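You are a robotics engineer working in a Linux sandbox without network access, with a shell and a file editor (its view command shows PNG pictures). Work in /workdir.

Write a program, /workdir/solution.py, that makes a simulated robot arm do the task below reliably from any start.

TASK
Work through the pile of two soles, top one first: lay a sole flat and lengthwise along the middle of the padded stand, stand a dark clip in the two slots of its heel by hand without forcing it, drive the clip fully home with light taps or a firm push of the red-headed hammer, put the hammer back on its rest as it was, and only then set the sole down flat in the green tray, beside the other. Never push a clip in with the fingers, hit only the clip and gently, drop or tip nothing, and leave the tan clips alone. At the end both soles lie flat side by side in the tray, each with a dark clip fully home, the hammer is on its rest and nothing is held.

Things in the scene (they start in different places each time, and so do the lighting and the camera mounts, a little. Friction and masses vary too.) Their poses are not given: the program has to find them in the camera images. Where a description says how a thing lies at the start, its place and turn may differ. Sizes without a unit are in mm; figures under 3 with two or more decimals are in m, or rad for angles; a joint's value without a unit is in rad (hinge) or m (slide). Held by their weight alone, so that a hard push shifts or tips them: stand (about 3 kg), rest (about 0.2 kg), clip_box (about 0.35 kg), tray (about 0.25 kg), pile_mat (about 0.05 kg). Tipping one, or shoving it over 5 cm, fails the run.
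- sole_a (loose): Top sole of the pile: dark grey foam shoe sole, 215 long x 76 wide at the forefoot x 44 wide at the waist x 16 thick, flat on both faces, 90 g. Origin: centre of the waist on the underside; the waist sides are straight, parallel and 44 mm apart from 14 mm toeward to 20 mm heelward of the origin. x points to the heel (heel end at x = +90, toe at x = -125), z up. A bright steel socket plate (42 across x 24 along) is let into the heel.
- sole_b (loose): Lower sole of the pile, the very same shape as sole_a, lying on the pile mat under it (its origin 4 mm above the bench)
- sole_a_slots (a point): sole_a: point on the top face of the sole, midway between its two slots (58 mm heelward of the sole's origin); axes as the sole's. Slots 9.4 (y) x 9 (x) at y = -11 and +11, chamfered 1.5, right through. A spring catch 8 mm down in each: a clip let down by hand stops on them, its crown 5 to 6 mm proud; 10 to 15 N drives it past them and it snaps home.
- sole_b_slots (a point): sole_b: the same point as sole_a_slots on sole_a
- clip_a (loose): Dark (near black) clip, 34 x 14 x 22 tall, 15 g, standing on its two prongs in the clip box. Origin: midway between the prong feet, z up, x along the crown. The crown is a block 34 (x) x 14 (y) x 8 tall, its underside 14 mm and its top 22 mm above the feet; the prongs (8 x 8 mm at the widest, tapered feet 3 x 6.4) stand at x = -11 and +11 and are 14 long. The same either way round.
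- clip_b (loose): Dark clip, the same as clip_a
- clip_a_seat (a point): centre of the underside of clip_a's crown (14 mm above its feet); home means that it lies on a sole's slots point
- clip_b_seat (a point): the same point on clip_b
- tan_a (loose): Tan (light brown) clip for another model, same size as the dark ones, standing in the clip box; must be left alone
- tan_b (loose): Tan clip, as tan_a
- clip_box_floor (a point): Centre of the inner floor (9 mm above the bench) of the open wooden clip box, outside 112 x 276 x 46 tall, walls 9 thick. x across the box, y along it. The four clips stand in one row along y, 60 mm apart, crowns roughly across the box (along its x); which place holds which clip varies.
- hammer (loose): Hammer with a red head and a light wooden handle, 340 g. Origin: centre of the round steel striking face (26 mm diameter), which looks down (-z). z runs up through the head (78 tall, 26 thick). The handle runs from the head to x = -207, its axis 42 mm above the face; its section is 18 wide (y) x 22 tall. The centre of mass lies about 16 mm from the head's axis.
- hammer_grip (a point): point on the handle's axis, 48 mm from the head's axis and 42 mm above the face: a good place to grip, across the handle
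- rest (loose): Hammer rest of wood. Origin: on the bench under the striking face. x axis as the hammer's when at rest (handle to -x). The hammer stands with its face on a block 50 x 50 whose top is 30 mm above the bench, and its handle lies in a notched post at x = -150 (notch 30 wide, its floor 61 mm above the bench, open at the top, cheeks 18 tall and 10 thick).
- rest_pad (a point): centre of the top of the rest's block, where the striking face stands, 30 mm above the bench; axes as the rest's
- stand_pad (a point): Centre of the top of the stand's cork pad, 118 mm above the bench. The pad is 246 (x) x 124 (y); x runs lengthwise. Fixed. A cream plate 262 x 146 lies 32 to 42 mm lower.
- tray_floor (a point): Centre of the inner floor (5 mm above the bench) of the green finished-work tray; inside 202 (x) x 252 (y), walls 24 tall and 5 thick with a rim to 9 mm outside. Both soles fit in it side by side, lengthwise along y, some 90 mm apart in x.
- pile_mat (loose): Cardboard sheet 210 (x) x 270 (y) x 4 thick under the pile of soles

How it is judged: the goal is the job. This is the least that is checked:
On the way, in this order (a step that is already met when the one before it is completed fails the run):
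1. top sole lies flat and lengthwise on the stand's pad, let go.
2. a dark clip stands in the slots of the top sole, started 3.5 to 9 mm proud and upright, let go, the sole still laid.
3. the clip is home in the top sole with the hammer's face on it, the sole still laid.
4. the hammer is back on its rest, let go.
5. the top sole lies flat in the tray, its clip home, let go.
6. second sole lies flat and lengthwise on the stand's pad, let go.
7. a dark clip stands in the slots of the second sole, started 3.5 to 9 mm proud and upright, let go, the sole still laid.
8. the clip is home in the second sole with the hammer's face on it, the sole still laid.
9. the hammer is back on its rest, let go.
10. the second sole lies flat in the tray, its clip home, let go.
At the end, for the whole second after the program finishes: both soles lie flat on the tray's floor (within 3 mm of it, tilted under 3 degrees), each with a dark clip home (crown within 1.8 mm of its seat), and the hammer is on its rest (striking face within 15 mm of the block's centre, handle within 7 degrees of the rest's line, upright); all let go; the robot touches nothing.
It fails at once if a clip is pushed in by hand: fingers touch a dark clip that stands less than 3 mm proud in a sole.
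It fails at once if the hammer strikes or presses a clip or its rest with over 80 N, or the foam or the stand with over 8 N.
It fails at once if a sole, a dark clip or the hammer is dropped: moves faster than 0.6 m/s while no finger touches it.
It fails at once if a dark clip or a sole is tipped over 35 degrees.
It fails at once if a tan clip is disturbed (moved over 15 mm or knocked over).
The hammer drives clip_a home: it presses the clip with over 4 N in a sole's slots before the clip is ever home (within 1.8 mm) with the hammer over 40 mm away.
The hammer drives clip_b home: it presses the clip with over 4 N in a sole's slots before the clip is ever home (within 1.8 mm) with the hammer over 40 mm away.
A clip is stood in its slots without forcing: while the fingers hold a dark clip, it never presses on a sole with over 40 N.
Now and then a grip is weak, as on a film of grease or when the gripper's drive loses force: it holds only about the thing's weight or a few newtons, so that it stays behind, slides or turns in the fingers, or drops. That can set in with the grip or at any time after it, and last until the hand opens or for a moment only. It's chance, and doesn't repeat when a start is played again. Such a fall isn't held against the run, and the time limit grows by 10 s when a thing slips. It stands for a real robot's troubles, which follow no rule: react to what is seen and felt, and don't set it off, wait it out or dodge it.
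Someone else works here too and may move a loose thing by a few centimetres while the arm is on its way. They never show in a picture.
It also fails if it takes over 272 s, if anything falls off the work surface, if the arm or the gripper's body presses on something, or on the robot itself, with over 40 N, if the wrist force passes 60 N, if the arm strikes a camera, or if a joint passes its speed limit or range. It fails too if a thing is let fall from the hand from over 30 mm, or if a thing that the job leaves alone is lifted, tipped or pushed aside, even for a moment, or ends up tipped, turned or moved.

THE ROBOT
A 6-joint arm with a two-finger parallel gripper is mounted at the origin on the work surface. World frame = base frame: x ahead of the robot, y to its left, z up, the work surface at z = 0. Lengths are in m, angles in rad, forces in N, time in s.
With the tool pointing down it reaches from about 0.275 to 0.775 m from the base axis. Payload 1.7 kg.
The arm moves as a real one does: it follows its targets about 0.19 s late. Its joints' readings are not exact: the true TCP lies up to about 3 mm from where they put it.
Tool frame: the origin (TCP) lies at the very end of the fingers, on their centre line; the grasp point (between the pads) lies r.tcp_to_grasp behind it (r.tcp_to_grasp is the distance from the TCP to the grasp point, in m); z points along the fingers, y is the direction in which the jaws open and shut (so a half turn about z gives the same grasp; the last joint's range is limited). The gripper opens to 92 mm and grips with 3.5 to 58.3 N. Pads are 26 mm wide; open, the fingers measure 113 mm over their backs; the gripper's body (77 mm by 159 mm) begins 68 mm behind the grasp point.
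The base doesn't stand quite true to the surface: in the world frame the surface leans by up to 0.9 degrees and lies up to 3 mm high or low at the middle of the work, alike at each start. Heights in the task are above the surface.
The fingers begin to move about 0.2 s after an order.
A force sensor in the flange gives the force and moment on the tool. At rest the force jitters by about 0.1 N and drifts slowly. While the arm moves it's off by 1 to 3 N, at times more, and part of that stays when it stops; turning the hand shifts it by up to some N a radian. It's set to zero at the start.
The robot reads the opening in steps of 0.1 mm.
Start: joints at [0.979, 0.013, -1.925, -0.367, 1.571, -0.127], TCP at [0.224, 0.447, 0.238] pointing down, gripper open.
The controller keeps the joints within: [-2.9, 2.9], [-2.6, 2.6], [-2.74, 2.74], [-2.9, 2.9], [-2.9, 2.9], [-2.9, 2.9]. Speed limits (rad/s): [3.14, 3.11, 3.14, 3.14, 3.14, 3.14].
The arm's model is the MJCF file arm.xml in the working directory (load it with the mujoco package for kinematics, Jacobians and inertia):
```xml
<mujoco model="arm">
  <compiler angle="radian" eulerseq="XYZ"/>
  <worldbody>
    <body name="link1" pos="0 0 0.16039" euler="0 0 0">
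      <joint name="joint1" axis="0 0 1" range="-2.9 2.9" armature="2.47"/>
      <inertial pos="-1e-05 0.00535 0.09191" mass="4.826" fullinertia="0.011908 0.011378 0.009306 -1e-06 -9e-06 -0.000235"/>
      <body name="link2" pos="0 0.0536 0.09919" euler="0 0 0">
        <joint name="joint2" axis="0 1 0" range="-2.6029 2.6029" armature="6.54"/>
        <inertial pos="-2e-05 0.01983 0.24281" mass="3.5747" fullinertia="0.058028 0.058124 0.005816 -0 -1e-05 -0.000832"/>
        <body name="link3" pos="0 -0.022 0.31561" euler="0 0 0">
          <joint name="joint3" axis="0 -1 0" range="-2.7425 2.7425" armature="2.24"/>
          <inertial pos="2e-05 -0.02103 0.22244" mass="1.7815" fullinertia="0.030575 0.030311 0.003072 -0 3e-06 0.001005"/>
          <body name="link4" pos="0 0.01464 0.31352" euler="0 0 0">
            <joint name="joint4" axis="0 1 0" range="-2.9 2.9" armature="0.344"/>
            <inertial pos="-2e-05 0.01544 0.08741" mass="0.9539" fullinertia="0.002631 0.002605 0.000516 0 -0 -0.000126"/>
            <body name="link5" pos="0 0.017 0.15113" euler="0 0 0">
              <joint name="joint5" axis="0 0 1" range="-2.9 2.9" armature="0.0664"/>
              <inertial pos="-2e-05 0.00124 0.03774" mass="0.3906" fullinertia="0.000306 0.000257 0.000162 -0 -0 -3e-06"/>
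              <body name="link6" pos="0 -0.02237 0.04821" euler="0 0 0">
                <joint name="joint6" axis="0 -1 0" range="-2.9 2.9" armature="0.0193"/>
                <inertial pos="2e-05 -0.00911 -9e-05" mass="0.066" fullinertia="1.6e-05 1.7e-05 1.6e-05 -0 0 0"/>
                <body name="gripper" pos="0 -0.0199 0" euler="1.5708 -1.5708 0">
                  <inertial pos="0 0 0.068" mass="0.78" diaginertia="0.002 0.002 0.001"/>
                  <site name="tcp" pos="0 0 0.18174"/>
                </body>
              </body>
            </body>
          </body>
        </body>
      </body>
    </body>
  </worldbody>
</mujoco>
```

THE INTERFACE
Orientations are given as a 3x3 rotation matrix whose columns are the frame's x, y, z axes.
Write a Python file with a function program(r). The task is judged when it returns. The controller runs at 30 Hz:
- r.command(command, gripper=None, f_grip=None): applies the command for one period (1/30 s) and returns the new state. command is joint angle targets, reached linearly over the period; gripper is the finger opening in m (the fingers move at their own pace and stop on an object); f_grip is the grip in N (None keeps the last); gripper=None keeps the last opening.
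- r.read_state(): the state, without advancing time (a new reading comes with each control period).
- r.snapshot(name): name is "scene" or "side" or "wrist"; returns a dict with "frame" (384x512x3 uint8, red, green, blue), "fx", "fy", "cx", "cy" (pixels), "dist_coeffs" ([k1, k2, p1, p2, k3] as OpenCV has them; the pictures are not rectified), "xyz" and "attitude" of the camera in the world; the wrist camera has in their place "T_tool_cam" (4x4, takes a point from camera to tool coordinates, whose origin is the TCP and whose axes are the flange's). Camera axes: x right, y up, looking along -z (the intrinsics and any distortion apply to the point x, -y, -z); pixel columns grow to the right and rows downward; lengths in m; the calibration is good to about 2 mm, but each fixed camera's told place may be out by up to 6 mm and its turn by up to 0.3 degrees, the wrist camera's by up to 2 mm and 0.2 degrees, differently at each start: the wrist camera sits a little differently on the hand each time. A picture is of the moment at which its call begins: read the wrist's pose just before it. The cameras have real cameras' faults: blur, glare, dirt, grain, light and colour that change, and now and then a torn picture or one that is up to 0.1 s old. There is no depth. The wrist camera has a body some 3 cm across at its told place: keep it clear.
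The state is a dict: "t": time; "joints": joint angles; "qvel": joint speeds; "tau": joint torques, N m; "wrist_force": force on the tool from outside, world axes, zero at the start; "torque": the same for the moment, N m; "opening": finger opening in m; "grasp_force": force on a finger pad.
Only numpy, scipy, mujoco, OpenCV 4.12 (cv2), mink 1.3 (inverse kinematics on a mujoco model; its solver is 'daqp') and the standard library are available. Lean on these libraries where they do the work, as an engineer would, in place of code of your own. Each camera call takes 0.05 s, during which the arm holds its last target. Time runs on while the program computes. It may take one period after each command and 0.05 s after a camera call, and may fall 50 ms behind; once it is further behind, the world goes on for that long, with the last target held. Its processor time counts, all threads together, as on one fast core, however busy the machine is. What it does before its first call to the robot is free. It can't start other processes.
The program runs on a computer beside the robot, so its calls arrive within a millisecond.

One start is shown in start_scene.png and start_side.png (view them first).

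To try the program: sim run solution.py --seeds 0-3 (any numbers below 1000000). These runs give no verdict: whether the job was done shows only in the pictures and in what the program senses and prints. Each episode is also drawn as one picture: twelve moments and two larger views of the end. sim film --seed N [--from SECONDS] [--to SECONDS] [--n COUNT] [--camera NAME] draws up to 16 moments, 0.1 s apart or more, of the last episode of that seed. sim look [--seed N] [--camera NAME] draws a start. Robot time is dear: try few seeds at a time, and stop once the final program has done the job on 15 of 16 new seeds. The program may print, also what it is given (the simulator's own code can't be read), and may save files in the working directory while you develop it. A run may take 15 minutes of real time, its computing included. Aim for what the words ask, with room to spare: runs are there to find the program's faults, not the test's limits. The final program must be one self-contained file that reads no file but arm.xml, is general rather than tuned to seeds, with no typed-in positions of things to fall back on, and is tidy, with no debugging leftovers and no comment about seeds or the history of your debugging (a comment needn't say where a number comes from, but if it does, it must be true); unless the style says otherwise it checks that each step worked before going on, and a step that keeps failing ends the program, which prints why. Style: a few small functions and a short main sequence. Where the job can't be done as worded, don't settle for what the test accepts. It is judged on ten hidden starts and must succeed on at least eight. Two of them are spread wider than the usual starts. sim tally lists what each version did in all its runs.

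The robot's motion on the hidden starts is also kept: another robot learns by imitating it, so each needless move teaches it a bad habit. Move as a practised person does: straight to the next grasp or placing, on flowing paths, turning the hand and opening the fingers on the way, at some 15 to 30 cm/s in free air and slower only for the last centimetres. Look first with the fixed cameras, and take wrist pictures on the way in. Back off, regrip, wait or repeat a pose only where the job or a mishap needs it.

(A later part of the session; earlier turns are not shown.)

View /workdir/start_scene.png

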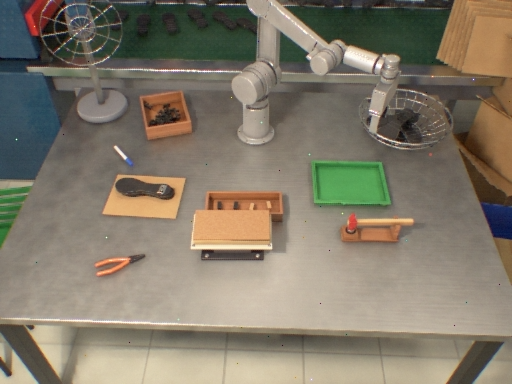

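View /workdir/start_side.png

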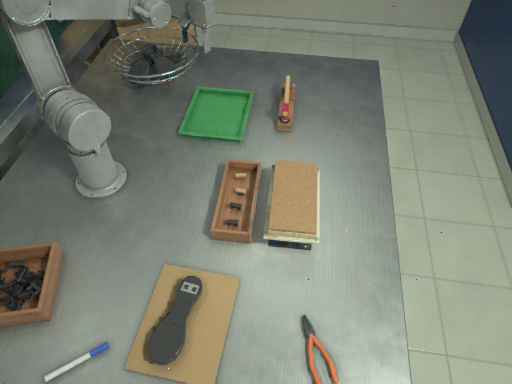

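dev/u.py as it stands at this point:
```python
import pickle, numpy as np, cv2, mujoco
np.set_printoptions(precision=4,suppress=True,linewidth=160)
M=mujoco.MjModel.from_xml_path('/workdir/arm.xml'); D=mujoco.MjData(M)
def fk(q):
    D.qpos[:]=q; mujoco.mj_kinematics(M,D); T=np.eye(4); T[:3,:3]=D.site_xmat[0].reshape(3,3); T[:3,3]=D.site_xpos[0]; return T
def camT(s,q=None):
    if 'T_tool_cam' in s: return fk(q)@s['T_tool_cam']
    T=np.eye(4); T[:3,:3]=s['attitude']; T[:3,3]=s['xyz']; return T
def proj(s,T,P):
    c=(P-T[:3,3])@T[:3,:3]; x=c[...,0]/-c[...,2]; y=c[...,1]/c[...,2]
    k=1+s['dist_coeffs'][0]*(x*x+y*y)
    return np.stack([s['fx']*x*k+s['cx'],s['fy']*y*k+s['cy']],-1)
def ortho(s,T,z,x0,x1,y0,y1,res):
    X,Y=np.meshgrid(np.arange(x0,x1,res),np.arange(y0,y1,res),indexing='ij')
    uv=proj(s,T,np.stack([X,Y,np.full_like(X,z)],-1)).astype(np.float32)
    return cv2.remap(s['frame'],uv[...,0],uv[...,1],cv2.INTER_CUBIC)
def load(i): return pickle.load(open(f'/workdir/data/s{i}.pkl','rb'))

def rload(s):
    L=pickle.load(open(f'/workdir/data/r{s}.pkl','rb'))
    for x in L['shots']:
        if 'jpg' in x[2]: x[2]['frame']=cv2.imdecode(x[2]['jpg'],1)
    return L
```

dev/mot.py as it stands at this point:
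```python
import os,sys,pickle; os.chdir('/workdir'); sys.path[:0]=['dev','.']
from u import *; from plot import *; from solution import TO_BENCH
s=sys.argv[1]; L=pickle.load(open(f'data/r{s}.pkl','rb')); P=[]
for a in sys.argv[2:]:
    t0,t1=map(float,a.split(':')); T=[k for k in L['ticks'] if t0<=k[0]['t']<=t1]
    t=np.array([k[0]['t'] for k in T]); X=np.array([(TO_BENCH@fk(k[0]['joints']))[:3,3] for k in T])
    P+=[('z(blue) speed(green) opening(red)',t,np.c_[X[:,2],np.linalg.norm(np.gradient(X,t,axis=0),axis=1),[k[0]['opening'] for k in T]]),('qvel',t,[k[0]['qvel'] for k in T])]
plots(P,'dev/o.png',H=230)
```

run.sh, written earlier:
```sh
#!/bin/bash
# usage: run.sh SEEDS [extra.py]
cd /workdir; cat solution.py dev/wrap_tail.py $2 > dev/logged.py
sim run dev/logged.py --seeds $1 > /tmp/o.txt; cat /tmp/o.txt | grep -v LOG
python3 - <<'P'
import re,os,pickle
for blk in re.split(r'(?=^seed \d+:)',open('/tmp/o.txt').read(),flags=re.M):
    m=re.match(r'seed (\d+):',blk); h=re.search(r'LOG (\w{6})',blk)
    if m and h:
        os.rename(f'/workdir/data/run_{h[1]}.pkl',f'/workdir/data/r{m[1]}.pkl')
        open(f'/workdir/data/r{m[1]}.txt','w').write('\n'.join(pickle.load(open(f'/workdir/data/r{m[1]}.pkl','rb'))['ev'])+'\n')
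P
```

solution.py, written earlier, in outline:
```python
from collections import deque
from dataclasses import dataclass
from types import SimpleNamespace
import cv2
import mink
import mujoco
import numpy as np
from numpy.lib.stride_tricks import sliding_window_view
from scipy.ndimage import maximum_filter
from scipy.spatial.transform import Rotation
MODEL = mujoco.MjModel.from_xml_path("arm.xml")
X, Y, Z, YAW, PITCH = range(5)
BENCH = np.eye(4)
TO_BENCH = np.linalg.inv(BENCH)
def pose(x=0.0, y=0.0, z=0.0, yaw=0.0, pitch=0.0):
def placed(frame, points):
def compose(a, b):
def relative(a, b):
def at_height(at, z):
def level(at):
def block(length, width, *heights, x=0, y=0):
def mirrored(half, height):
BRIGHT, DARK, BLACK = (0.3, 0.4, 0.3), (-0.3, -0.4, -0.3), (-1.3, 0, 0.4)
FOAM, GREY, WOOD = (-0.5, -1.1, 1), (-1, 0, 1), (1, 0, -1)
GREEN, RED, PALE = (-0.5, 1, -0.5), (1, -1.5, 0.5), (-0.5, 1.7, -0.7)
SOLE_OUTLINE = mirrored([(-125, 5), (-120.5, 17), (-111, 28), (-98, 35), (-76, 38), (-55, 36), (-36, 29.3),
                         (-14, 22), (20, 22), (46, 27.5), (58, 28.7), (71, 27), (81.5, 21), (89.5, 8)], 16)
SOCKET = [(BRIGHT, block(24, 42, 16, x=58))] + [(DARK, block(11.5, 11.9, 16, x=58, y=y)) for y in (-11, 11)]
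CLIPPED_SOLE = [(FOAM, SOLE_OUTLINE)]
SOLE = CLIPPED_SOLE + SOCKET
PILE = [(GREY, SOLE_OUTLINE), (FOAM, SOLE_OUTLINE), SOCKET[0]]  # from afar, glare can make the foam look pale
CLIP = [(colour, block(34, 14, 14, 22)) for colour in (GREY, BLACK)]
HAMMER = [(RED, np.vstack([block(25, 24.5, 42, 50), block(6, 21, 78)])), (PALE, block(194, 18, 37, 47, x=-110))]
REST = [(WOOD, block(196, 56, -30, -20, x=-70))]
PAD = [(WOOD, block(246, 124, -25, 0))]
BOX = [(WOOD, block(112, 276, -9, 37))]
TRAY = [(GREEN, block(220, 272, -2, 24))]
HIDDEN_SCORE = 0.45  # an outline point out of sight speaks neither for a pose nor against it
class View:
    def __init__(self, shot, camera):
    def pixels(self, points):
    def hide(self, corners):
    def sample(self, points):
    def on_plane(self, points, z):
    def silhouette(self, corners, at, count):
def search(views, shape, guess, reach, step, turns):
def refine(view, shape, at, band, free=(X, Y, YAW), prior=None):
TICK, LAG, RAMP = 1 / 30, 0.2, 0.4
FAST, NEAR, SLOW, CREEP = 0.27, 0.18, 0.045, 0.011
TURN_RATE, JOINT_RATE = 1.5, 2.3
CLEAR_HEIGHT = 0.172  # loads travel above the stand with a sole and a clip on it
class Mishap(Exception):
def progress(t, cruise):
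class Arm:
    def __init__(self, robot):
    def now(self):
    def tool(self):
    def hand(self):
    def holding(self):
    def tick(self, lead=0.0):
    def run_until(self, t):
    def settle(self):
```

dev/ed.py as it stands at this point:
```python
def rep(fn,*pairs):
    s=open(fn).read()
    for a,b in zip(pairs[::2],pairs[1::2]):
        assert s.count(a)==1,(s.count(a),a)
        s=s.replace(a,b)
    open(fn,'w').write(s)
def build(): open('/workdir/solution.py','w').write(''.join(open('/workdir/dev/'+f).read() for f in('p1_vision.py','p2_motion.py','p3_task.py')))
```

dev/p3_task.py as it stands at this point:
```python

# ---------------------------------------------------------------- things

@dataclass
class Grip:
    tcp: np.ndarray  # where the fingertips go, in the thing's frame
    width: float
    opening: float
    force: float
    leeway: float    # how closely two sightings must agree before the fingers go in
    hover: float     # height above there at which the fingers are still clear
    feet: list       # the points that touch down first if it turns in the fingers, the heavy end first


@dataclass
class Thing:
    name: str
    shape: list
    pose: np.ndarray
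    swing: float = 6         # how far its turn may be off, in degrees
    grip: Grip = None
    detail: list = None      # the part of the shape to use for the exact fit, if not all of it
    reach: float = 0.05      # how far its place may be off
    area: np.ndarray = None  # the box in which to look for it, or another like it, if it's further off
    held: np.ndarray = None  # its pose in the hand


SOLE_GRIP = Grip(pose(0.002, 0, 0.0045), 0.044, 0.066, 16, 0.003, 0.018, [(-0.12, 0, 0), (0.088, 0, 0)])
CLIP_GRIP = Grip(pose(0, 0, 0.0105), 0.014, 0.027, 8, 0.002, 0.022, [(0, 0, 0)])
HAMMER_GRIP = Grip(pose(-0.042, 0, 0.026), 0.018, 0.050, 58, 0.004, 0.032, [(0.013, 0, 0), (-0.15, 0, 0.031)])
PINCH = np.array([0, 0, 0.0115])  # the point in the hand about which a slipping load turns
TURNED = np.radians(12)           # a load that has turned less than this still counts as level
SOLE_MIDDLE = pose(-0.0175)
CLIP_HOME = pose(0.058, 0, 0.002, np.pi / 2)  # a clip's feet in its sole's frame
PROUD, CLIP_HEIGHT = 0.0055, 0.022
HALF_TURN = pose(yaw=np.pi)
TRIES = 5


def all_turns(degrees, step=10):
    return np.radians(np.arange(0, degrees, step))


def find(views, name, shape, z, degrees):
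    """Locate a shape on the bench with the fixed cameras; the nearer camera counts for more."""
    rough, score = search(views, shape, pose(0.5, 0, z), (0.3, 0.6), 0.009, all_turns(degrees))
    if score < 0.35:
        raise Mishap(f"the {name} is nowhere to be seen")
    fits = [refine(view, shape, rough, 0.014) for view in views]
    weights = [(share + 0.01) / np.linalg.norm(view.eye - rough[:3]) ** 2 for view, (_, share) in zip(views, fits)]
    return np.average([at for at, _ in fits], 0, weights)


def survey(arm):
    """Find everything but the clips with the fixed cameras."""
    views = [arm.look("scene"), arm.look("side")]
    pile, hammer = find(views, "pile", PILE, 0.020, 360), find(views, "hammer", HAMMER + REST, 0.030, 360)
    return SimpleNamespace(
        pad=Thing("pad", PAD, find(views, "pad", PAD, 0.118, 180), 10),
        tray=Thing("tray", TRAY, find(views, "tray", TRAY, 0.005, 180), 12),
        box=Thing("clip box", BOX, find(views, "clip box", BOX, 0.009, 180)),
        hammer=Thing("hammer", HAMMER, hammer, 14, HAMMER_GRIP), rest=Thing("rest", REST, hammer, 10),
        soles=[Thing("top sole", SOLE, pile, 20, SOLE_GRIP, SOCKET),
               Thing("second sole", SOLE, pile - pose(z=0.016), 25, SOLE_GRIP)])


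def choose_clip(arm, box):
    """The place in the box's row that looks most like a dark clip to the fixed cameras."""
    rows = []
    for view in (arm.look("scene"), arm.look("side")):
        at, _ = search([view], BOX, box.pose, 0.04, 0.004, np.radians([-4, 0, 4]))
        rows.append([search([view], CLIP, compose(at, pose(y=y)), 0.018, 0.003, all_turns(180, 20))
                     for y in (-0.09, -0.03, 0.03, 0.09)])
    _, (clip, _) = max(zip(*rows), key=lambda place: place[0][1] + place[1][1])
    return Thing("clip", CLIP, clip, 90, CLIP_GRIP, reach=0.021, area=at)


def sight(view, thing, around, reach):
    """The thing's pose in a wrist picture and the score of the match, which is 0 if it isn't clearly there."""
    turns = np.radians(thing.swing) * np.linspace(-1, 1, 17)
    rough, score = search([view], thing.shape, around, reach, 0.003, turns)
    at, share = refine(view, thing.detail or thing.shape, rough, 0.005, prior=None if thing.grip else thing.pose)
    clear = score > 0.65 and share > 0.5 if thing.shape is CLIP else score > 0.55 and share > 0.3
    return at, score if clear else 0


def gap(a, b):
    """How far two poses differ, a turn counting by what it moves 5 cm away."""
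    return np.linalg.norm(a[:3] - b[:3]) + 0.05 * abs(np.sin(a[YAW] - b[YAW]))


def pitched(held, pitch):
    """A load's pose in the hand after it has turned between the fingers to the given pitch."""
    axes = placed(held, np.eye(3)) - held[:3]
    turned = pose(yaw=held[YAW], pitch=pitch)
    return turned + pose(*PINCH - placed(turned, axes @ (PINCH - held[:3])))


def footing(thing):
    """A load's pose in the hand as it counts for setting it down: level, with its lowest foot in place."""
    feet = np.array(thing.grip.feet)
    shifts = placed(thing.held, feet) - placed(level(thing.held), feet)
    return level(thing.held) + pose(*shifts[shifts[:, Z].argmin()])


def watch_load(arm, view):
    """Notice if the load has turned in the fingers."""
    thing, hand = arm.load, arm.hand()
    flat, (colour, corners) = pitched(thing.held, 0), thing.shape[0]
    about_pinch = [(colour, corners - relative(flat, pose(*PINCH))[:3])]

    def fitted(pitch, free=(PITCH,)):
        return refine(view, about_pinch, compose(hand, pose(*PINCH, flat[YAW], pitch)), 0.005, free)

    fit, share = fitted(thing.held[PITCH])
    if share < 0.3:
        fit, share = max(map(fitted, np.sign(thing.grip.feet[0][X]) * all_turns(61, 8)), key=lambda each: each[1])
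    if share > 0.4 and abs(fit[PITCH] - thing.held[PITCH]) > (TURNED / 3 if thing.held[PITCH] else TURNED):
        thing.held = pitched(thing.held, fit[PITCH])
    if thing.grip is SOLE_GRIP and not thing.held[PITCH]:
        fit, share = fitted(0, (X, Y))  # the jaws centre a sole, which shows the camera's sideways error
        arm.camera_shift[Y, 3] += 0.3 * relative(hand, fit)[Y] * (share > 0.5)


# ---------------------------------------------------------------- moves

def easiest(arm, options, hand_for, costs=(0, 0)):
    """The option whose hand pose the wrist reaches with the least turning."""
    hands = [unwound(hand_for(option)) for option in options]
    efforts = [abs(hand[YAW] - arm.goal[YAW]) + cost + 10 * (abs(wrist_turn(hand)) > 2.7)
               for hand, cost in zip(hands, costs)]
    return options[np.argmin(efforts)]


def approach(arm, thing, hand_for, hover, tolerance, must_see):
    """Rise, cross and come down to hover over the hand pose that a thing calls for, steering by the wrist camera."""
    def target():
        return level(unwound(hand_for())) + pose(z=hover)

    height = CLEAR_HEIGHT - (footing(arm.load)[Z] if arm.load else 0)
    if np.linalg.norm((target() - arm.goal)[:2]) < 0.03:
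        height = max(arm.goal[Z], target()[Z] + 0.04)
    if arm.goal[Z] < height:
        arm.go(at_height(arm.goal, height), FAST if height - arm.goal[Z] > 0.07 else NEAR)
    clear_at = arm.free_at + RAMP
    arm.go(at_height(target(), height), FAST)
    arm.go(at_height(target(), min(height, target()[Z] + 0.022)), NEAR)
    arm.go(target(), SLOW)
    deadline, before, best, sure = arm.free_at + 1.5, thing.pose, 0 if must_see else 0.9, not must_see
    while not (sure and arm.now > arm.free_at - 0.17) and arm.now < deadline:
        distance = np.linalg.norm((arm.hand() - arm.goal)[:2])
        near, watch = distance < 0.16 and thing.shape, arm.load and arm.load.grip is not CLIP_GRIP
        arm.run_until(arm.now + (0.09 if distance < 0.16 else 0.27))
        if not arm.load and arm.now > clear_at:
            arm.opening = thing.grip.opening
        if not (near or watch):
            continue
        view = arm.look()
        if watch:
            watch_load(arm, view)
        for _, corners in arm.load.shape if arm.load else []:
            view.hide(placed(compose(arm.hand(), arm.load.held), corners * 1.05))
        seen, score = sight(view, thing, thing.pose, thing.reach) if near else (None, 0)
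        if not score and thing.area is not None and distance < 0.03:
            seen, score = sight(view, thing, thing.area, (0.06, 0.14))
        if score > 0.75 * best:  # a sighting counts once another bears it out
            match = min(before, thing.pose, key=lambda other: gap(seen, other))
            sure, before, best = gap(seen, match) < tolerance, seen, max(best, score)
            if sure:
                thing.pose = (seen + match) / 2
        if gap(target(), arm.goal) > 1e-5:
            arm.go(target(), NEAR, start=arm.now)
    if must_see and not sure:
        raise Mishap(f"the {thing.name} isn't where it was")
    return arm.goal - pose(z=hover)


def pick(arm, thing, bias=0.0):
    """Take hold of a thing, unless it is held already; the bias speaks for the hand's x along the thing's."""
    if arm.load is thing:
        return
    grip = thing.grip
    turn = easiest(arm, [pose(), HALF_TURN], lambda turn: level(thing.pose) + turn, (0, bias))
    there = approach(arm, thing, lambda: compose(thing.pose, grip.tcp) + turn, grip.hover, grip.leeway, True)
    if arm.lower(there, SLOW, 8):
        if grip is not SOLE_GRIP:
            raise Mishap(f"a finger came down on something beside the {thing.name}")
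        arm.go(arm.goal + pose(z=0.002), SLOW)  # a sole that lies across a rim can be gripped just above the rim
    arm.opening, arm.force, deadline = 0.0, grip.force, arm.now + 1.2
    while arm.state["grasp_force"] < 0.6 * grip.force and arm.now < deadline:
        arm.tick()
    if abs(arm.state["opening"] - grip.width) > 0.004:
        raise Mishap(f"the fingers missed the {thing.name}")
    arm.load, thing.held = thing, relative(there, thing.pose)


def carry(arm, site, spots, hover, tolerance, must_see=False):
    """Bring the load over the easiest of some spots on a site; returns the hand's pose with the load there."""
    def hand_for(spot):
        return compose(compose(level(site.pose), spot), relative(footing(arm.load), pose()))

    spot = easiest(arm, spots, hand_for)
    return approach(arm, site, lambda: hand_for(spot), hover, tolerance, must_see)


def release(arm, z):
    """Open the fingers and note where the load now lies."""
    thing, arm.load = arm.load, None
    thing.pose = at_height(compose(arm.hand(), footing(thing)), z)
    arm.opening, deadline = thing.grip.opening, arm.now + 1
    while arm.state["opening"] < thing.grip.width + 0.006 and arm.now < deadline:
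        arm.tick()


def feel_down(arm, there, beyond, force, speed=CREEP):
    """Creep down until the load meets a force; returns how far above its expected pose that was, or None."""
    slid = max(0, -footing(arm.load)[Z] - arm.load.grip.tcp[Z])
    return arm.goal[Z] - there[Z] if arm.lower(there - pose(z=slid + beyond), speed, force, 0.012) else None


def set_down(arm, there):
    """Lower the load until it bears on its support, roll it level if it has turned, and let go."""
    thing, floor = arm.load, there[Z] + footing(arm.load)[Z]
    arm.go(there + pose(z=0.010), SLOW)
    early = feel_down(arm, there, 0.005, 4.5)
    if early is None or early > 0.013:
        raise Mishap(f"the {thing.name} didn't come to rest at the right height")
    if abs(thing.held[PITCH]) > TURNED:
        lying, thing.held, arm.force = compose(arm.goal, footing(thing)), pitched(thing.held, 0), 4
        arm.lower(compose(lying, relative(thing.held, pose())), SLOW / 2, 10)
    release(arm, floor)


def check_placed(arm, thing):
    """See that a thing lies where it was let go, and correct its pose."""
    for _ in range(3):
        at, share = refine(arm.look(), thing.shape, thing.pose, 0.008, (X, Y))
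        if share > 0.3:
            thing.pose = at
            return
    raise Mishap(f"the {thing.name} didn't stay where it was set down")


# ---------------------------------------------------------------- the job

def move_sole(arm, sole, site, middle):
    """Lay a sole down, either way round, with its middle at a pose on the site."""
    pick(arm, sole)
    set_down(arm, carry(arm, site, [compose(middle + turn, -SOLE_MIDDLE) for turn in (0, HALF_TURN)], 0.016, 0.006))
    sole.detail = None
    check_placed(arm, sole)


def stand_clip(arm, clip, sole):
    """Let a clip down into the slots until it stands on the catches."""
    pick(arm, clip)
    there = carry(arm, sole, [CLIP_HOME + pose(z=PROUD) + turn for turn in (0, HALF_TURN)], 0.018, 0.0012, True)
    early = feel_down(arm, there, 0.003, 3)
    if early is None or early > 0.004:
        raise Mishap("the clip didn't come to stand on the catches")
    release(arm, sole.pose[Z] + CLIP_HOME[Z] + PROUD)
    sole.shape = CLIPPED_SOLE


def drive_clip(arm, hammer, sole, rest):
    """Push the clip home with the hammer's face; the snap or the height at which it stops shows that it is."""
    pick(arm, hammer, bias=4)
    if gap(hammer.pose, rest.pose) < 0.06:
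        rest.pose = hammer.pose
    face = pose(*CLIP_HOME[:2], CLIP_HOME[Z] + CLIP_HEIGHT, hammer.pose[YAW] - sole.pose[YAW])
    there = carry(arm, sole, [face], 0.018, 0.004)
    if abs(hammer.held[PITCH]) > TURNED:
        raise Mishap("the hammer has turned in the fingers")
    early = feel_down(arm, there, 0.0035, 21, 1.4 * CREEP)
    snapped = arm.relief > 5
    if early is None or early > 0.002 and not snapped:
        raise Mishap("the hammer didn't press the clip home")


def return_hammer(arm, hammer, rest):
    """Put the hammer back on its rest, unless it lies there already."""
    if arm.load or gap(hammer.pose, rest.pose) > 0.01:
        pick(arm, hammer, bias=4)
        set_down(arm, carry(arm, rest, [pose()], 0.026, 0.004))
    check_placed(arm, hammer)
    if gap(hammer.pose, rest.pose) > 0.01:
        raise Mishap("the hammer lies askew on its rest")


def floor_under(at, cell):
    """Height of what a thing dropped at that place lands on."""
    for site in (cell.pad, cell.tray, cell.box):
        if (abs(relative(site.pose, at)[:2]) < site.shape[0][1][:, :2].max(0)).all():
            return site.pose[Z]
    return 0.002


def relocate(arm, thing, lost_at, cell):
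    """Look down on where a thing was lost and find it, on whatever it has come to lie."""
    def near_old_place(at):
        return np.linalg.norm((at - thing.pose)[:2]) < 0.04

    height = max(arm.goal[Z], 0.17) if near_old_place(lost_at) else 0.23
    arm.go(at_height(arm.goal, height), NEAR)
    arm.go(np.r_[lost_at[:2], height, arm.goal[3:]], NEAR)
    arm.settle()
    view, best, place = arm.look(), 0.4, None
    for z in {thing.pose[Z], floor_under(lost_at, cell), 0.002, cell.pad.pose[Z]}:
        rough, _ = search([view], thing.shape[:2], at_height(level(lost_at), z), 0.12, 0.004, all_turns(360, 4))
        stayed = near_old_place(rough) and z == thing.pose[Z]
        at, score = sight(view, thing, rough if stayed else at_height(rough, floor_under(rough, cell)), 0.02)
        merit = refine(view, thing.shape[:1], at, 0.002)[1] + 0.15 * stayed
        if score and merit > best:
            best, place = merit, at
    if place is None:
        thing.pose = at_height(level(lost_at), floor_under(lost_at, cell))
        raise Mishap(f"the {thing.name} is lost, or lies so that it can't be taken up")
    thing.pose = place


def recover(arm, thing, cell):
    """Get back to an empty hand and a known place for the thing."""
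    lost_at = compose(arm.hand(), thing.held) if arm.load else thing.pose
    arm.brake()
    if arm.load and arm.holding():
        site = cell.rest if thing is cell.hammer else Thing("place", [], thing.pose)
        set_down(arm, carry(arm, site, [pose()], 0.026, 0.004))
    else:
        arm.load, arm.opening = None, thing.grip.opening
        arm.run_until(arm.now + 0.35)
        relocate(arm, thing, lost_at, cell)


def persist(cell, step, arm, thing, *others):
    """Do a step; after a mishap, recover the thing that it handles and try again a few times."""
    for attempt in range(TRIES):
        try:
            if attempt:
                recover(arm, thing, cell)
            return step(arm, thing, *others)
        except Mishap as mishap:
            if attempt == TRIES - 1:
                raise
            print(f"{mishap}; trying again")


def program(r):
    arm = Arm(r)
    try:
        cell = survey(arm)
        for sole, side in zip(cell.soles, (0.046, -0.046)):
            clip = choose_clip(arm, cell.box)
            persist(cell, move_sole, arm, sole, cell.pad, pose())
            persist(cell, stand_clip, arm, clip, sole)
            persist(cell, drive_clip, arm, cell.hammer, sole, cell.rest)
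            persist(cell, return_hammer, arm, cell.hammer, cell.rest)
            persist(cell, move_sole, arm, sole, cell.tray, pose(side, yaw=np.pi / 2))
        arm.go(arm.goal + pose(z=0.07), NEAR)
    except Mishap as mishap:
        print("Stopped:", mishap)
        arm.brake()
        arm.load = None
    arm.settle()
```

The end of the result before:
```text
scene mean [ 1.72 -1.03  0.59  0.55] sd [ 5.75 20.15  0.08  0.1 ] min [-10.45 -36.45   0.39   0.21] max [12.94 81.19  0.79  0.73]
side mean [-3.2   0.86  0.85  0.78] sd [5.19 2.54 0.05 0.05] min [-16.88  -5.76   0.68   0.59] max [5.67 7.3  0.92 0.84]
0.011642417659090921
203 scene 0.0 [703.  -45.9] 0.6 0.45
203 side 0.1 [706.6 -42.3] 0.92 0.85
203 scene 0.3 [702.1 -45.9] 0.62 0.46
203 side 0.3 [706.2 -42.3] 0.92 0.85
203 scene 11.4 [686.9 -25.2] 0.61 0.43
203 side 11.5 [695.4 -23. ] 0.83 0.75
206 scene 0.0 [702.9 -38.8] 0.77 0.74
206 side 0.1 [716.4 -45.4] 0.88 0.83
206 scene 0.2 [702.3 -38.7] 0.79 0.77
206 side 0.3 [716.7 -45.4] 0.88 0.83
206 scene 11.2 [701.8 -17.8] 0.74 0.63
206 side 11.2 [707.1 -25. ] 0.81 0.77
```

```bash
cd /workdir && export OMP_NUM_THREADS=1 OPENBLAS_NUM_THREADS=1; cat > dev/t17.py <<'E'
import os,time,pickle,sys; os.chdir('/workdir'); sys.path[:0]=['dev','.']
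from u import *; from solution import *; import solution as S
for s in (3,4,5,6,7,8,9,10,11,103):
    L=rload(s); fx=[x for x in L['shots'] if x[0]!='wrist']
    V=[View(x[2],TO_BENCH@camT(x[2])) for x in fx[-2:]]
    if len(fx)<6: continue
    rough,_=search(V,PAD,pose(.5,0,.118),(.3,.6),.009,all_turns(180)); fits=[refine(v,PAD,rough,.014) for v in V]; p=find(V,'pad',PAD,.118,180)
    W=[]
    for n,st,sh,*c in L['shots']:
        if n=='wrist' and st['t']>12 and np.abs(st['qvel']).max()<.25:
            v=View(sh,TO_BENCH@camT(sh,st['joints'])); v.clear[240:]=0
            ends=v.pixels(placed(p,np.array([[[-.123,0,0],[.123,0,0]]])))[0]
            if any(20<e[1]<220 and 100<e[0]<412 for e in ends):
                at,f=refine(v,PAD,p,.014)
                if f>.5: W.append(relative(p,at)[:2]*1e3)
    print(s,'scene',(relative(p,fits[0][0])[:2]*1e3).round(1),round(fits[0][1],2),'side',(relative(p,fits[1][0])[:2]*1e3).round(1),round(fits[1][1],2),'wrist',np.median(W,0).round(1) if W else None,len(W))
E
python3 dev/t17.py
```

```text
3 scene [3.2 0.2] 0.48 side [-0.9 -0.1] 0.77 wrist [6.1 1.4] 3
4 scene [ 4.4 -0.1] 0.59 side [-1.5  0. ] 0.82 wrist [ 2.2 -2.8] 1
5 scene [-2.9 -5.8] 0.59 side [1.1 2.2] 0.81 wrist [0.8 0.7] 4
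6 scene [-1.8  4.3] 0.58 side [ 0.7 -1.6] 0.82 wrist [-0.2  2.3] 2
7 scene [  2.6 -11.3] 0.38 side [-0.6  2.8] 0.77 wrist None 0
8 scene [ 8. -1.] 0.54 side [-2.7  0.3] 0.8 wrist [ 8.6 -1.3] 10
9 scene [3.3 2.7] 0.72 side [-1.6 -1.3] 0.77 wrist [ 0.1 -5.9] 6
10 scene [-0.   1.2] 0.58 side [ 0.  -0.5] 0.75 wrist [ 3.9 -6.2] 3
103 scene [-10.7  -2.5] 0.68 side [4.7 1.1] 0.82 wrist None 0
```

```bash
cd /workdir/dev && export OMP_NUM_THREADS=1 OPENBLAS_NUM_THREADS=1 && python3 - <<'E'
from ed import *
rep('p3_task.py',
'''    held: np.ndarray = None  # its pose in the hand
''','''    held: np.ndarray = None  # its pose in the hand
    side_error: np.ndarray = None  # the side camera's error on it, if that camera is to help in following it
''',
'''    return SimpleNamespace(
        pad=Thing("pad", PAD, find(views, "pad", PAD, 0.118, 180), 10),
''','''    pad = Thing("pad", PAD, find(views, "pad", PAD, 0.118, 180), 10)
    pad.side_error = sight(views[1], pad, pad.pose, 0.02)[0] - pad.pose
    return SimpleNamespace(
        pad=pad,
''',
'''    """The thing's pose in a wrist picture and''','''    """The thing's pose in a picture and''',
'prior=None if thing.grip else thing.pose)','prior=None if thing.grip else around)',
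'''def gap(a, b):''','''def hide_load(arm, view):
    for _, corners in arm.load.shape if arm.load else []:
        view.hide(placed(compose(arm.hand(), arm.load.held), corners * 1.05))


def expected(arm, thing):
    """Where to expect a thing. A held sole hides the pad's ends from the wrist camera, but not from the side."""
    if thing.side_error is None:
        return thing.pose
    view = arm.look("side")
    hide_load(arm, view)
    at, score = sight(view, thing, thing.pose + thing.side_error, thing.reach)
    return at - thing.side_error if score else thing.pose


def gap(a, b):''',
'''        for _, corners in arm.load.shape if arm.load else []:
            view.hide(placed(compose(arm.hand(), arm.load.held), corners * 1.05))
        seen, score = sight(view, thing, thing.pose, thing.reach) if near else (None, 0)
''','''        hide_load(arm, view)
        seen, score = sight(view, thing, expected(arm, thing), thing.reach) if near else (None, 0)
''')
build()
E
cd ..; dev/run.sh 203,205,206 dev/short.py; for s in 203 205 206; do grep -E "pad|check|lower" data/r$s.txt; done
```

```text
seed 203: ran (13.57 s, 0.17 s of it while the program computed)
  peaks (forces smoothed over 0.04 s; joint_speed as a share of its limit): {'wrist_N': 6.65, 'joint_speed': 0.3}; upsets: ['stand was moved 23 mm at 8.2 s']
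  printed:
seed 205: ran (12.32 s, 0.14 s of it while the program computed)
  peaks (forces smoothed over 0.04 s; joint_speed as a share of its limit): {'wrist_N': 5.41, 'joint_speed': 0.27}; upsets: ['stand was moved 21 mm at 7.3 s']
  printed:
seed 206: ran (12.76 s, 0.19 s of it while the program computed)
  peaks (forces smoothed over 0.04 s; joint_speed as a share of its limit): {'wrist_N': 6.16, 'joint_speed': 0.32}; upsets: ['stand was moved 22 mm at 7.9 s']
  printed:
seed 203 drawn, picture: /workdir/pics/film_88_203.png
seed 205 drawn, picture: /workdir/pics/film_88_205.png
seed 206 drawn, picture: /workdir/pics/film_88_206.png
3 run
  0.05    #1 sight pad (706.1 -42.3 118.0 y93.6 p0.0) s0.88 f0.86 ok  hand (226.9 445.8 242.6 y63.4 p0.0)
  5.59 lower to 24.5 -> False at (534.7 -409.3 25.3 y101.4 p0.0) F -0.2
  5.92 > carry pad(704.6 -42.8 118.0 y93.5 p0.0)
  8.39    #19 sight pad (695.9 -41.4 118.0 y92.8 p0.0) s0.73 f0.80 ok  hand (696.9 -43.1 175.8 y93.8 p0.0)
  8.39    #19 sight pad (692.7 -42.0 118.0 y93.2 p0.0) s0.92 f0.59 ok  hand (696.9 -43.1 175.8 y93.8 p0.0)
  8.62    #21 sight pad (695.5 -24.4 118.0 y93.1 p0.0) s0.73 f0.69 ok  hand (703.1 -26.0 158.3 y93.5 p0.0)
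  8.62    #21 sight pad (692.0 -25.0 118.0 y93.8 p0.0) s0.87 f0.47 ok  hand (703.1 -26.0 158.3 y93.5 p0.0)
  8.86    #23 sight pad (696.3 -42.2 118.0 y93.0 p0.0) s0.70 f0.77 ok  hand (703.6 -24.4 146.8 y93.4 p0.0)
  8.86    #23 sight pad (693.3 -42.7 118.0 y94.0 p0.0) s0.85 f0.55 ok  hand (703.6 -24.4 146.8 y93.4 p0.0)
  9.09    #25 sight pad (695.2 -23.9 118.0 y93.0 p0.0) s0.67 f0.68 ok  hand (703.4 -23.6 139.4 y93.5 p0.0)
  9.09    #25 sight pad (692.0 -24.5 118.0 y93.9 p0.0) s0.84 f0.43 ok  hand (703.4 -23.6 139.4 y93.5 p0.0)
  9.26    #27 sight pad (695.2 -23.8 118.0 y93.0 p0.0) s0.66 f0.67 ok  hand (703.5 -23.5 138.9 y93.5 p0.0)
  9.26    #27 sight pad (692.0 -24.4 118.0 y93.9 p0.0) s0.85 f0.44 ok  hand (703.5 -23.5 138.9 y93.5 p0.0)
 10.91 lower to 117.5 -> True at (690.9 -5.1 121.7 y93.9 p0.0) F 5.8
 11.18 check top sole #28 f0.93 moved 0.8
  0.05    #1 sight pad (660.0 -88.3 118.0 y84.9 p0.0) s0.77 f0.72 ok  hand (226.9 445.8 242.6 y63.4 p0.0)
  5.44 lower to 24.5 -> False at (550.2 -360.1 25.0 y84.2 p0.0) F 0.3
  5.78 > carry pad(660.0 -87.9 118.0 y85.0 p0.0)
  7.61    #16 sight pad (657.5 -109.4 118.0 y85.3 p0.0) s0.62 f0.66 ok  hand (636.1 -138.0 179.2 y84.6 p0.0)
  7.61    #16 sight pad (658.3 -109.1 118.0 y85.0 p0.0) s0.96 f0.79 ok  hand (636.1 -138.0 179.2 y84.6 p0.0)
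  7.84    #18 sight pad (658.4 -110.1 118.0 y85.3 p0.0) s0.77 f0.73 ok  hand (655.1 -87.5 174.7 y84.9 p0.0)
  7.84    #18 sight pad (658.0 -109.6 118.0 y85.1 p0.0) s0.96 f0.78 ok  hand (655.1 -87.5 174.7 y84.9 p0.0)
  8.07    #20 sight pad (658.8 -110.5 118.0 y85.3 p0.0) s0.83 f0.81 ok  hand (661.9 -71.6 158.4 y85.0 p0.0)
  8.07    #20 sight pad (659.0 -106.5 118.0 y85.6 p0.0) s0.96 f0.85 ok  hand (661.9 -71.6 158.4 y85.0 p0.0)
  9.66 lower to 117.5 -> True at (660.2 -88.7 121.9 y85.3 p0.0) F 4.6
  9.93 check top sole #21 f0.85 moved 0.7
  0.05    #1 sight pad (716.6 -45.4 118.0 y91.6 p0.0) s0.86 f0.83 ok  hand (226.9 445.8 242.6 y63.4 p0.0)
  5.49 lower to 24.5 -> False at (554.0 -365.0 25.2 y-45.9 p0.0) F 0.2
  5.83 > carry pad(714.2 -43.6 118.0 y92.2 p0.0)
  7.97    #17 sight pad (706.6 -43.8 118.0 y89.7 p0.0) s0.59 f0.63 ok  hand (692.2 -74.5 179.4 y-82.6 p0.0)
  7.97    #17 sight pad (701.9 -42.1 118.0 y93.1 p0.0) s0.61 f0.45 ok  hand (692.2 -74.5 179.4 y-82.6 p0.0)
  8.21    #19 sight pad (707.3 -26.9 118.0 y90.6 p0.0) s0.73 f0.73 ok  hand (710.2 -35.2 170.2 y-87.0 p0.0)
  8.21    #19 sight pad (705.8 -19.8 118.0 y92.1 p0.0) s0.71 f0.57 ok  hand (710.2 -35.2 170.2 y-87.0 p0.0)
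  8.44    #21 sight pad (707.7 -43.2 118.0 y90.4 p0.0) s0.67 f0.74 ok  hand (714.1 -27.0 155.2 y-87.9 p0.0)
  8.44    #21 sight pad (706.7 -22.5 118.0 y91.5 p0.0) s0.88 f0.75 ok  hand (714.1 -27.0 155.2 y-87.9 p0.0)
 10.09 lower to 117.5 -> True at (705.9 -1.8 121.8 y-88.2 p0.0) F 5.5
 10.36 check top sole #22 f0.62 moved 1.3
```

```bash
cd /workdir && export OMP_NUM_THREADS=1 OPENBLAS_NUM_THREADS=1; cat dev/short.py > dev/short2.py; cat >> dev/short2.py <<'E'
def expected(arm, thing):
    if thing.shape is PAD:
        arm.look('scene'); _L.setdefault('ex', []).append((len(_L['shots'])-1, compose(arm.hand(), arm.load.held)))
    return thing.pose
E
dev/run.sh 203,205,206,207,210,211 dev/short2.py | grep upsets
cat > dev/t18.py <<'E'
import os,time,pickle,sys; os.chdir('/workdir'); sys.path[:0]=['dev','.']
from u import *; from solution import *; import solution as S
ims=[]
for s in (203,205,206,207,210,211):
    L=rload(s); mk=lambda k: View(L['shots'][k][2],TO_BENCH@camT(L['shots'][k][2]))
    p=find([mk(0),mk(1)],'pad',PAD,.118,180); T=Thing('pad',PAD,p,6)
    def f(v,around,load=None,shape=PAD):
        if load is not None: v.hide(placed(load,SOLE_OUTLINE*1.05))
        T.shape=shape; rough,sc=search([v],shape,around,.04,.003,np.radians([-4,0,4])); at,sh=refine(v,shape,rough,.005); return at,sc,sh
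    b=f(mk(0),p)[0]; bs=f(mk(1),p)[0]
    print(s,'base',(relative(p,b)[:2]*1e3).round(1),'side end',(relative(bs,f(mk(-1),p)[0])[:2]*1e3).round(1),'scene end',(relative(b,f(mk(-2),p)[0])[:2]*1e3).round(1))
    for k,ld in L['ex']:
        for l in(None,ld):
            v=mk(k); at,sc,sh=f(v,p,l); print('    %.1f'%L['shots'][k][1]['t'],(relative(b,at)[:2]*1e3).round(1),'%.2f %.2f'%(sc,sh),end='')
        print()
    im=(255*(L['shots'][k][2]['frame']/255.)**.7).astype(np.uint8); c=v.pixels(p[None,:3])[0].astype(int); im=cv2.resize(im[c[1]-50:c[1]+40,c[0]-60:c[0]+60],None,fx=4,fy=4,interpolation=cv2.INTER_CUBIC)
    cv2.polylines(im,[np.round((v.pixels(placed(at,v.silhouette(PAD[0][1],at,60)[0]))-c+[60.5,50.5])*4).astype(np.int32)],True,(0,255,255),1); ims.append(im)
cv2.imwrite('dev/o.png',np.vstack([np.hstack(ims[:3]),np.hstack(ims[3:])])[...,::-1])
E
python3 dev/t18.py
```

View /workdir/dev/o.png

```text
  peaks (forces smoothed over 0.04 s; joint_speed as a share of its limit): {'wrist_N': 9.18, 'joint_speed': 0.3}; upsets: ['stand was moved 23 mm at 8.1 s']
  peaks (forces smoothed over 0.04 s; joint_speed as a share of its limit): {'wrist_N': 5.38, 'joint_speed': 0.27}; upsets: ['stand was moved 21 mm at 7.4 s']
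  peaks (forces smoothed over 0.04 s; joint_speed as a share of its limit): {'wrist_N': 6.09, 'joint_speed': 0.32}; upsets: ['stand was moved 22 mm at 7.9 s']
  peaks (forces smoothed over 0.04 s; joint_speed as a share of its limit): {'wrist_N': 6.63, 'joint_speed': 0.27}; upsets: ['stand was moved 16 mm at 7.2 s']
  peaks (forces smoothed over 0.04 s; joint_speed as a share of its limit): {'wrist_N': 5.44, 'joint_speed': 0.41}; upsets: ['stand was moved 23 mm at 5.7 s']
  peaks (forces smoothed over 0.04 s; joint_speed as a share of its limit): {'wrist_N': 8.35, 'joint_speed': 0.31}; upsets: ['stand was moved 22 mm at 7.7 s']
203 base [-2.7  4.5] side end [20.4  9.9] scene end [21.7 12.2]
    8.3 [22.7 11.8] 0.40 0.35    8.3 [22.7 12.1] 0.62 0.51
    8.6 [21.3 12.4] 0.38 0.31    8.6 [20.9  8.3] 0.57 0.44
205 base [ 0.4 17.4] side end [-22.4   0.2] scene end [-21.5 -19.5]
    7.7 [-21.3 -20.8] 0.45 0.47    7.7 [-21.2 -19.8] 0.44 0.44
    7.9 [-20.9 -46.6] 0.44 0.43    7.9 [-21.5 -19.7] 0.49 0.48
    8.1 [-21.  -49.1] 0.33 0.34    8.1 [-21.3 -19.6] 0.46 0.47
206 base [ 5.3 11.3] side end [21.1  8.5] scene end [21.   2.2]
    8.0 [19.6 -8. ] 0.61 0.55    8.0 [23.3  2.9] 0.72 0.69
    8.2 [19.7 -9.7] 0.52 0.54    8.2 [19.6 -7.8] 0.76 0.73
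    8.4 [ 19.1 -31.6] 0.46 0.50    8.4 [18.  -6.5] 0.74 0.70
207 base [ 0.5 -0.1] side end [  2.3 -16. ] scene end [  2.7 -16.4]
    8.0 [  3.5 -16.2] 0.73 0.70    8.0 [  3.6 -16.8] 0.73 0.75
    8.2 [  3.3 -17. ] 0.64 0.60    8.2 [  3.2 -16.8] 0.81 0.78
210 base [-1.7 -3.3] side end [-11.   20.2] scene end [-9.8 20.2]
    6.0 [-10.1 -10.3] 0.59 0.58    6.0 [-9.3 -6.6] 0.66 0.66
    6.2 [-9.6 -7.5] 0.49 0.48    6.2 [-9.5 -7.3] 0.67 0.68
    6.4 [-9.7 36.2] 0.48 0.47    6.4 [-9.5 -6.9] 0.73 0.73
211 base [-4.1 -2.4] side end [  8.7 -19.7] scene end [ 12.7 -11.9]
    7.9 [ 13.3 -19.3] 0.69 0.64    7.9 [ 13.4 -19.3] 0.69 0.64
    8.2 [ 12.2 -19.9] 0.65 0.64    8.2 [ 12.2 -19.7] 0.76 0.75
    8.4 [  9.8 -11.8] 0.50 0.52    8.4 [11.1 -4.5] 0.76 0.72
    8.6 [ 11.4 -19.7] 0.51 0.54    8.6 [11.1 -4.3] 0.77 0.72
```

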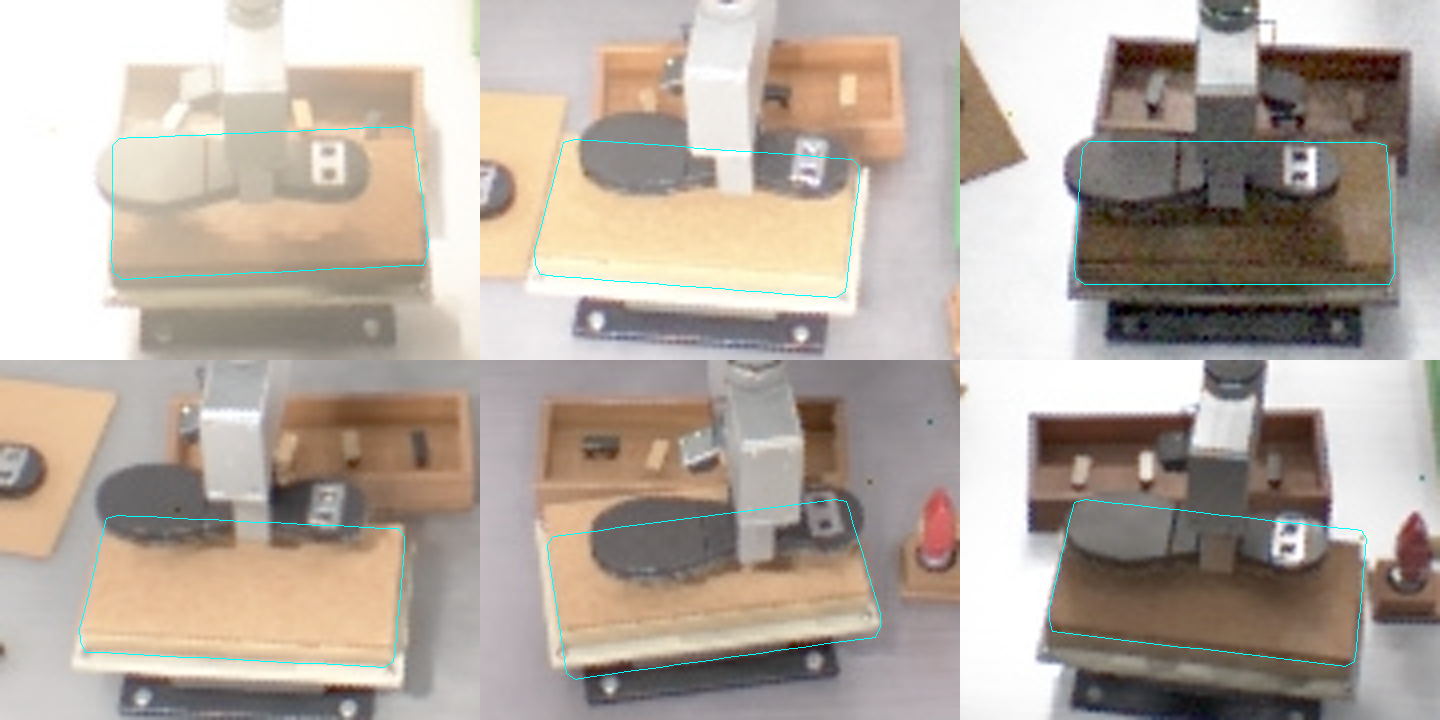

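```bash
cd /workdir/dev && export OMP_NUM_THREADS=1 OPENBLAS_NUM_THREADS=1 && python3 - <<'E'
from ed import *
s=open('p3_task.py').read()
old=s[s.index('def expected(arm, thing):'):s.index('def gap(a, b):')]
rep('p3_task.py',
'''    side_error: np.ndarray = None  # the side camera's error on it, if that camera is to help in following it
''','',
'''    pad = Thing("pad", PAD, find(views, "pad", PAD, 0.118, 180), 10)
    pad.side_error = sight(views[1], pad, pad.pose, 0.02)[0] - pad.pose
    return SimpleNamespace(
        pad=pad,
''','''    return SimpleNamespace(
        pad=Thing("pad", PAD, find(views, "pad", PAD, 0.118, 180), 10),
''',
'''    """The thing's pose in a picture and''','''    """The thing's pose in a wrist picture and''',
'prior=None if thing.grip else around)','prior=None if thing.grip else thing.pose)',
old,'''def pad_by_its_ends(arm, at):
    """Correct the pad's pose lengthwise with the scene camera: a held sole hides its ends from the wrist camera."""
    view = arm.look("scene")
    hide_load(arm, view)
    reach = 0.012 + 0.035 * abs(np.array([np.cos(at[YAW]), np.sin(at[YAW])]))
    rough, score = search([view], PAD, at, reach, 0.003, [0])
    along = relative(at, refine(view, PAD, rough, 0.005)[0])[X]
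    return compose(at, pose(along)) if score > 0.3 else at


''',
'''        seen, score = sight(view, thing, expected(arm, thing), thing.reach) if near else (None, 0)
''','''        seen, score = sight(view, thing, thing.pose, thing.reach) if near else (None, 0)
        if score and thing.shape is PAD:
            seen = pad_by_its_ends(arm, seen)
''')
build()
E
cat > t19.py <<'E'
import os,time,pickle,sys; os.chdir('/workdir'); sys.path[:0]=['dev','.']
from u import *; from solution import *; import solution as S
rng=np.random.default_rng(0); R=[]
f=S.search; sc=[]
def ff(*a):
    o=f(*a); sc.append(o[1]); return o
S.search=ff
class A:
    load=None
    def __init__(s,sh): s.sh=sh
    def look(s,c): return View(s.sh,TO_BENCH@camT(s.sh))
for i in list(range(14))+list(range(100,130)):
    d=load(i); p=find([A(d[c]).look(c) for c in('scene','side')],'pad',PAD,.118,180)
    o=[relative(p,pad_by_its_ends(A(d['scene']),compose(p,pose(x,rng.normal()*.003,0,rng.normal()*.015))))[0]*1e3 for x in(-.03,-.015,0,.015,.03)]
    R.append([np.median(o),np.ptp(o),min(sc[-5:])])
R=np.array(R); print(R.mean(0),R.std(0),R.min(0),R.max(0)); print(np.sort(R[:,1])[-6:])
E
python3 t19.py; cd ..; dev/run.sh 203,206 dev/short.py | grep -v drawn; for s in 203 206; do grep -E "pad|check|lower" data/r$s.txt; done; python3 dev/mot.py 203 5.5:11
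```

View /workdir/dev/o.png

```text
[1.5602 0.8289 0.5169] [5.4916 2.5727 0.0907] [-10.3845   0.1046   0.2749] [13.1593 17.382   0.7047]
[ 0.7391  0.848   1.2773  2.1199  2.7273 17.382 ]
seed 203: ran (12.77 s, 0.17 s of it while the program computed)
  peaks (forces smoothed over 0.04 s; joint_speed as a share of its limit): {'wrist_N': 8.43, 'joint_speed': 0.3}; upsets: ['stand was moved 23 mm at 8.2 s']
  printed:
seed 206: ran (12.82 s, 0.17 s of it while the program computed)
  peaks (forces smoothed over 0.04 s; joint_speed as a share of its limit): {'wrist_N': 6.17, 'joint_speed': 0.32}; upsets: ['stand was moved 22 mm at 7.9 s']
  printed:
2 run
  5.58 lower to 24.5 -> False at (534.8 -409.3 25.4 y101.4 p0.0) F -0.2
  5.92 > carry pad(704.6 -42.8 118.0 y93.5 p0.0)
  8.30    #18 sight pad (693.3 -43.5 118.0 y93.5 p0.0) s0.94 f0.59 ok  hand (690.3 -57.9 178.7 y94.1 p0.0)
  8.53    #20 sight pad (693.9 -43.5 118.0 y94.2 p0.0) s0.88 f0.45 ok  hand (701.4 -28.4 163.5 y93.5 p0.0)
 10.10 lower to 117.5 -> True at (691.2 -5.2 123.6 y93.9 p0.0) F 6.1
 10.37 check top sole #22 f0.92 moved 1.0
  5.55 lower to 24.5 -> False at (554.1 -365.0 24.8 y-45.6 p0.0) F 0.7
  5.88 > carry pad(714.2 -43.6 118.0 y92.2 p0.0)
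  7.95    #17 sight pad (703.7 -44.2 118.0 y92.1 p0.0) s0.59 f0.50 ok  hand (683.3 -94.4 180.1 y-80.0 p0.0)
  8.18    #19 sight pad (707.6 -24.1 118.0 y90.9 p0.0) s0.71 f0.60 ok  hand (706.8 -44.9 176.5 y-85.9 p0.0)
  8.42    #21 sight pad (707.3 -26.7 118.0 y91.3 p0.0) s0.84 f0.71 ok  hand (713.4 -28.3 159.8 y-87.8 p0.0)
 10.15 lower to 117.5 -> True at (707.2 0.6 122.0 y-88.9 p0.0) F 6.4
 10.42 check top sole #23 f0.54 moved 0.4
```

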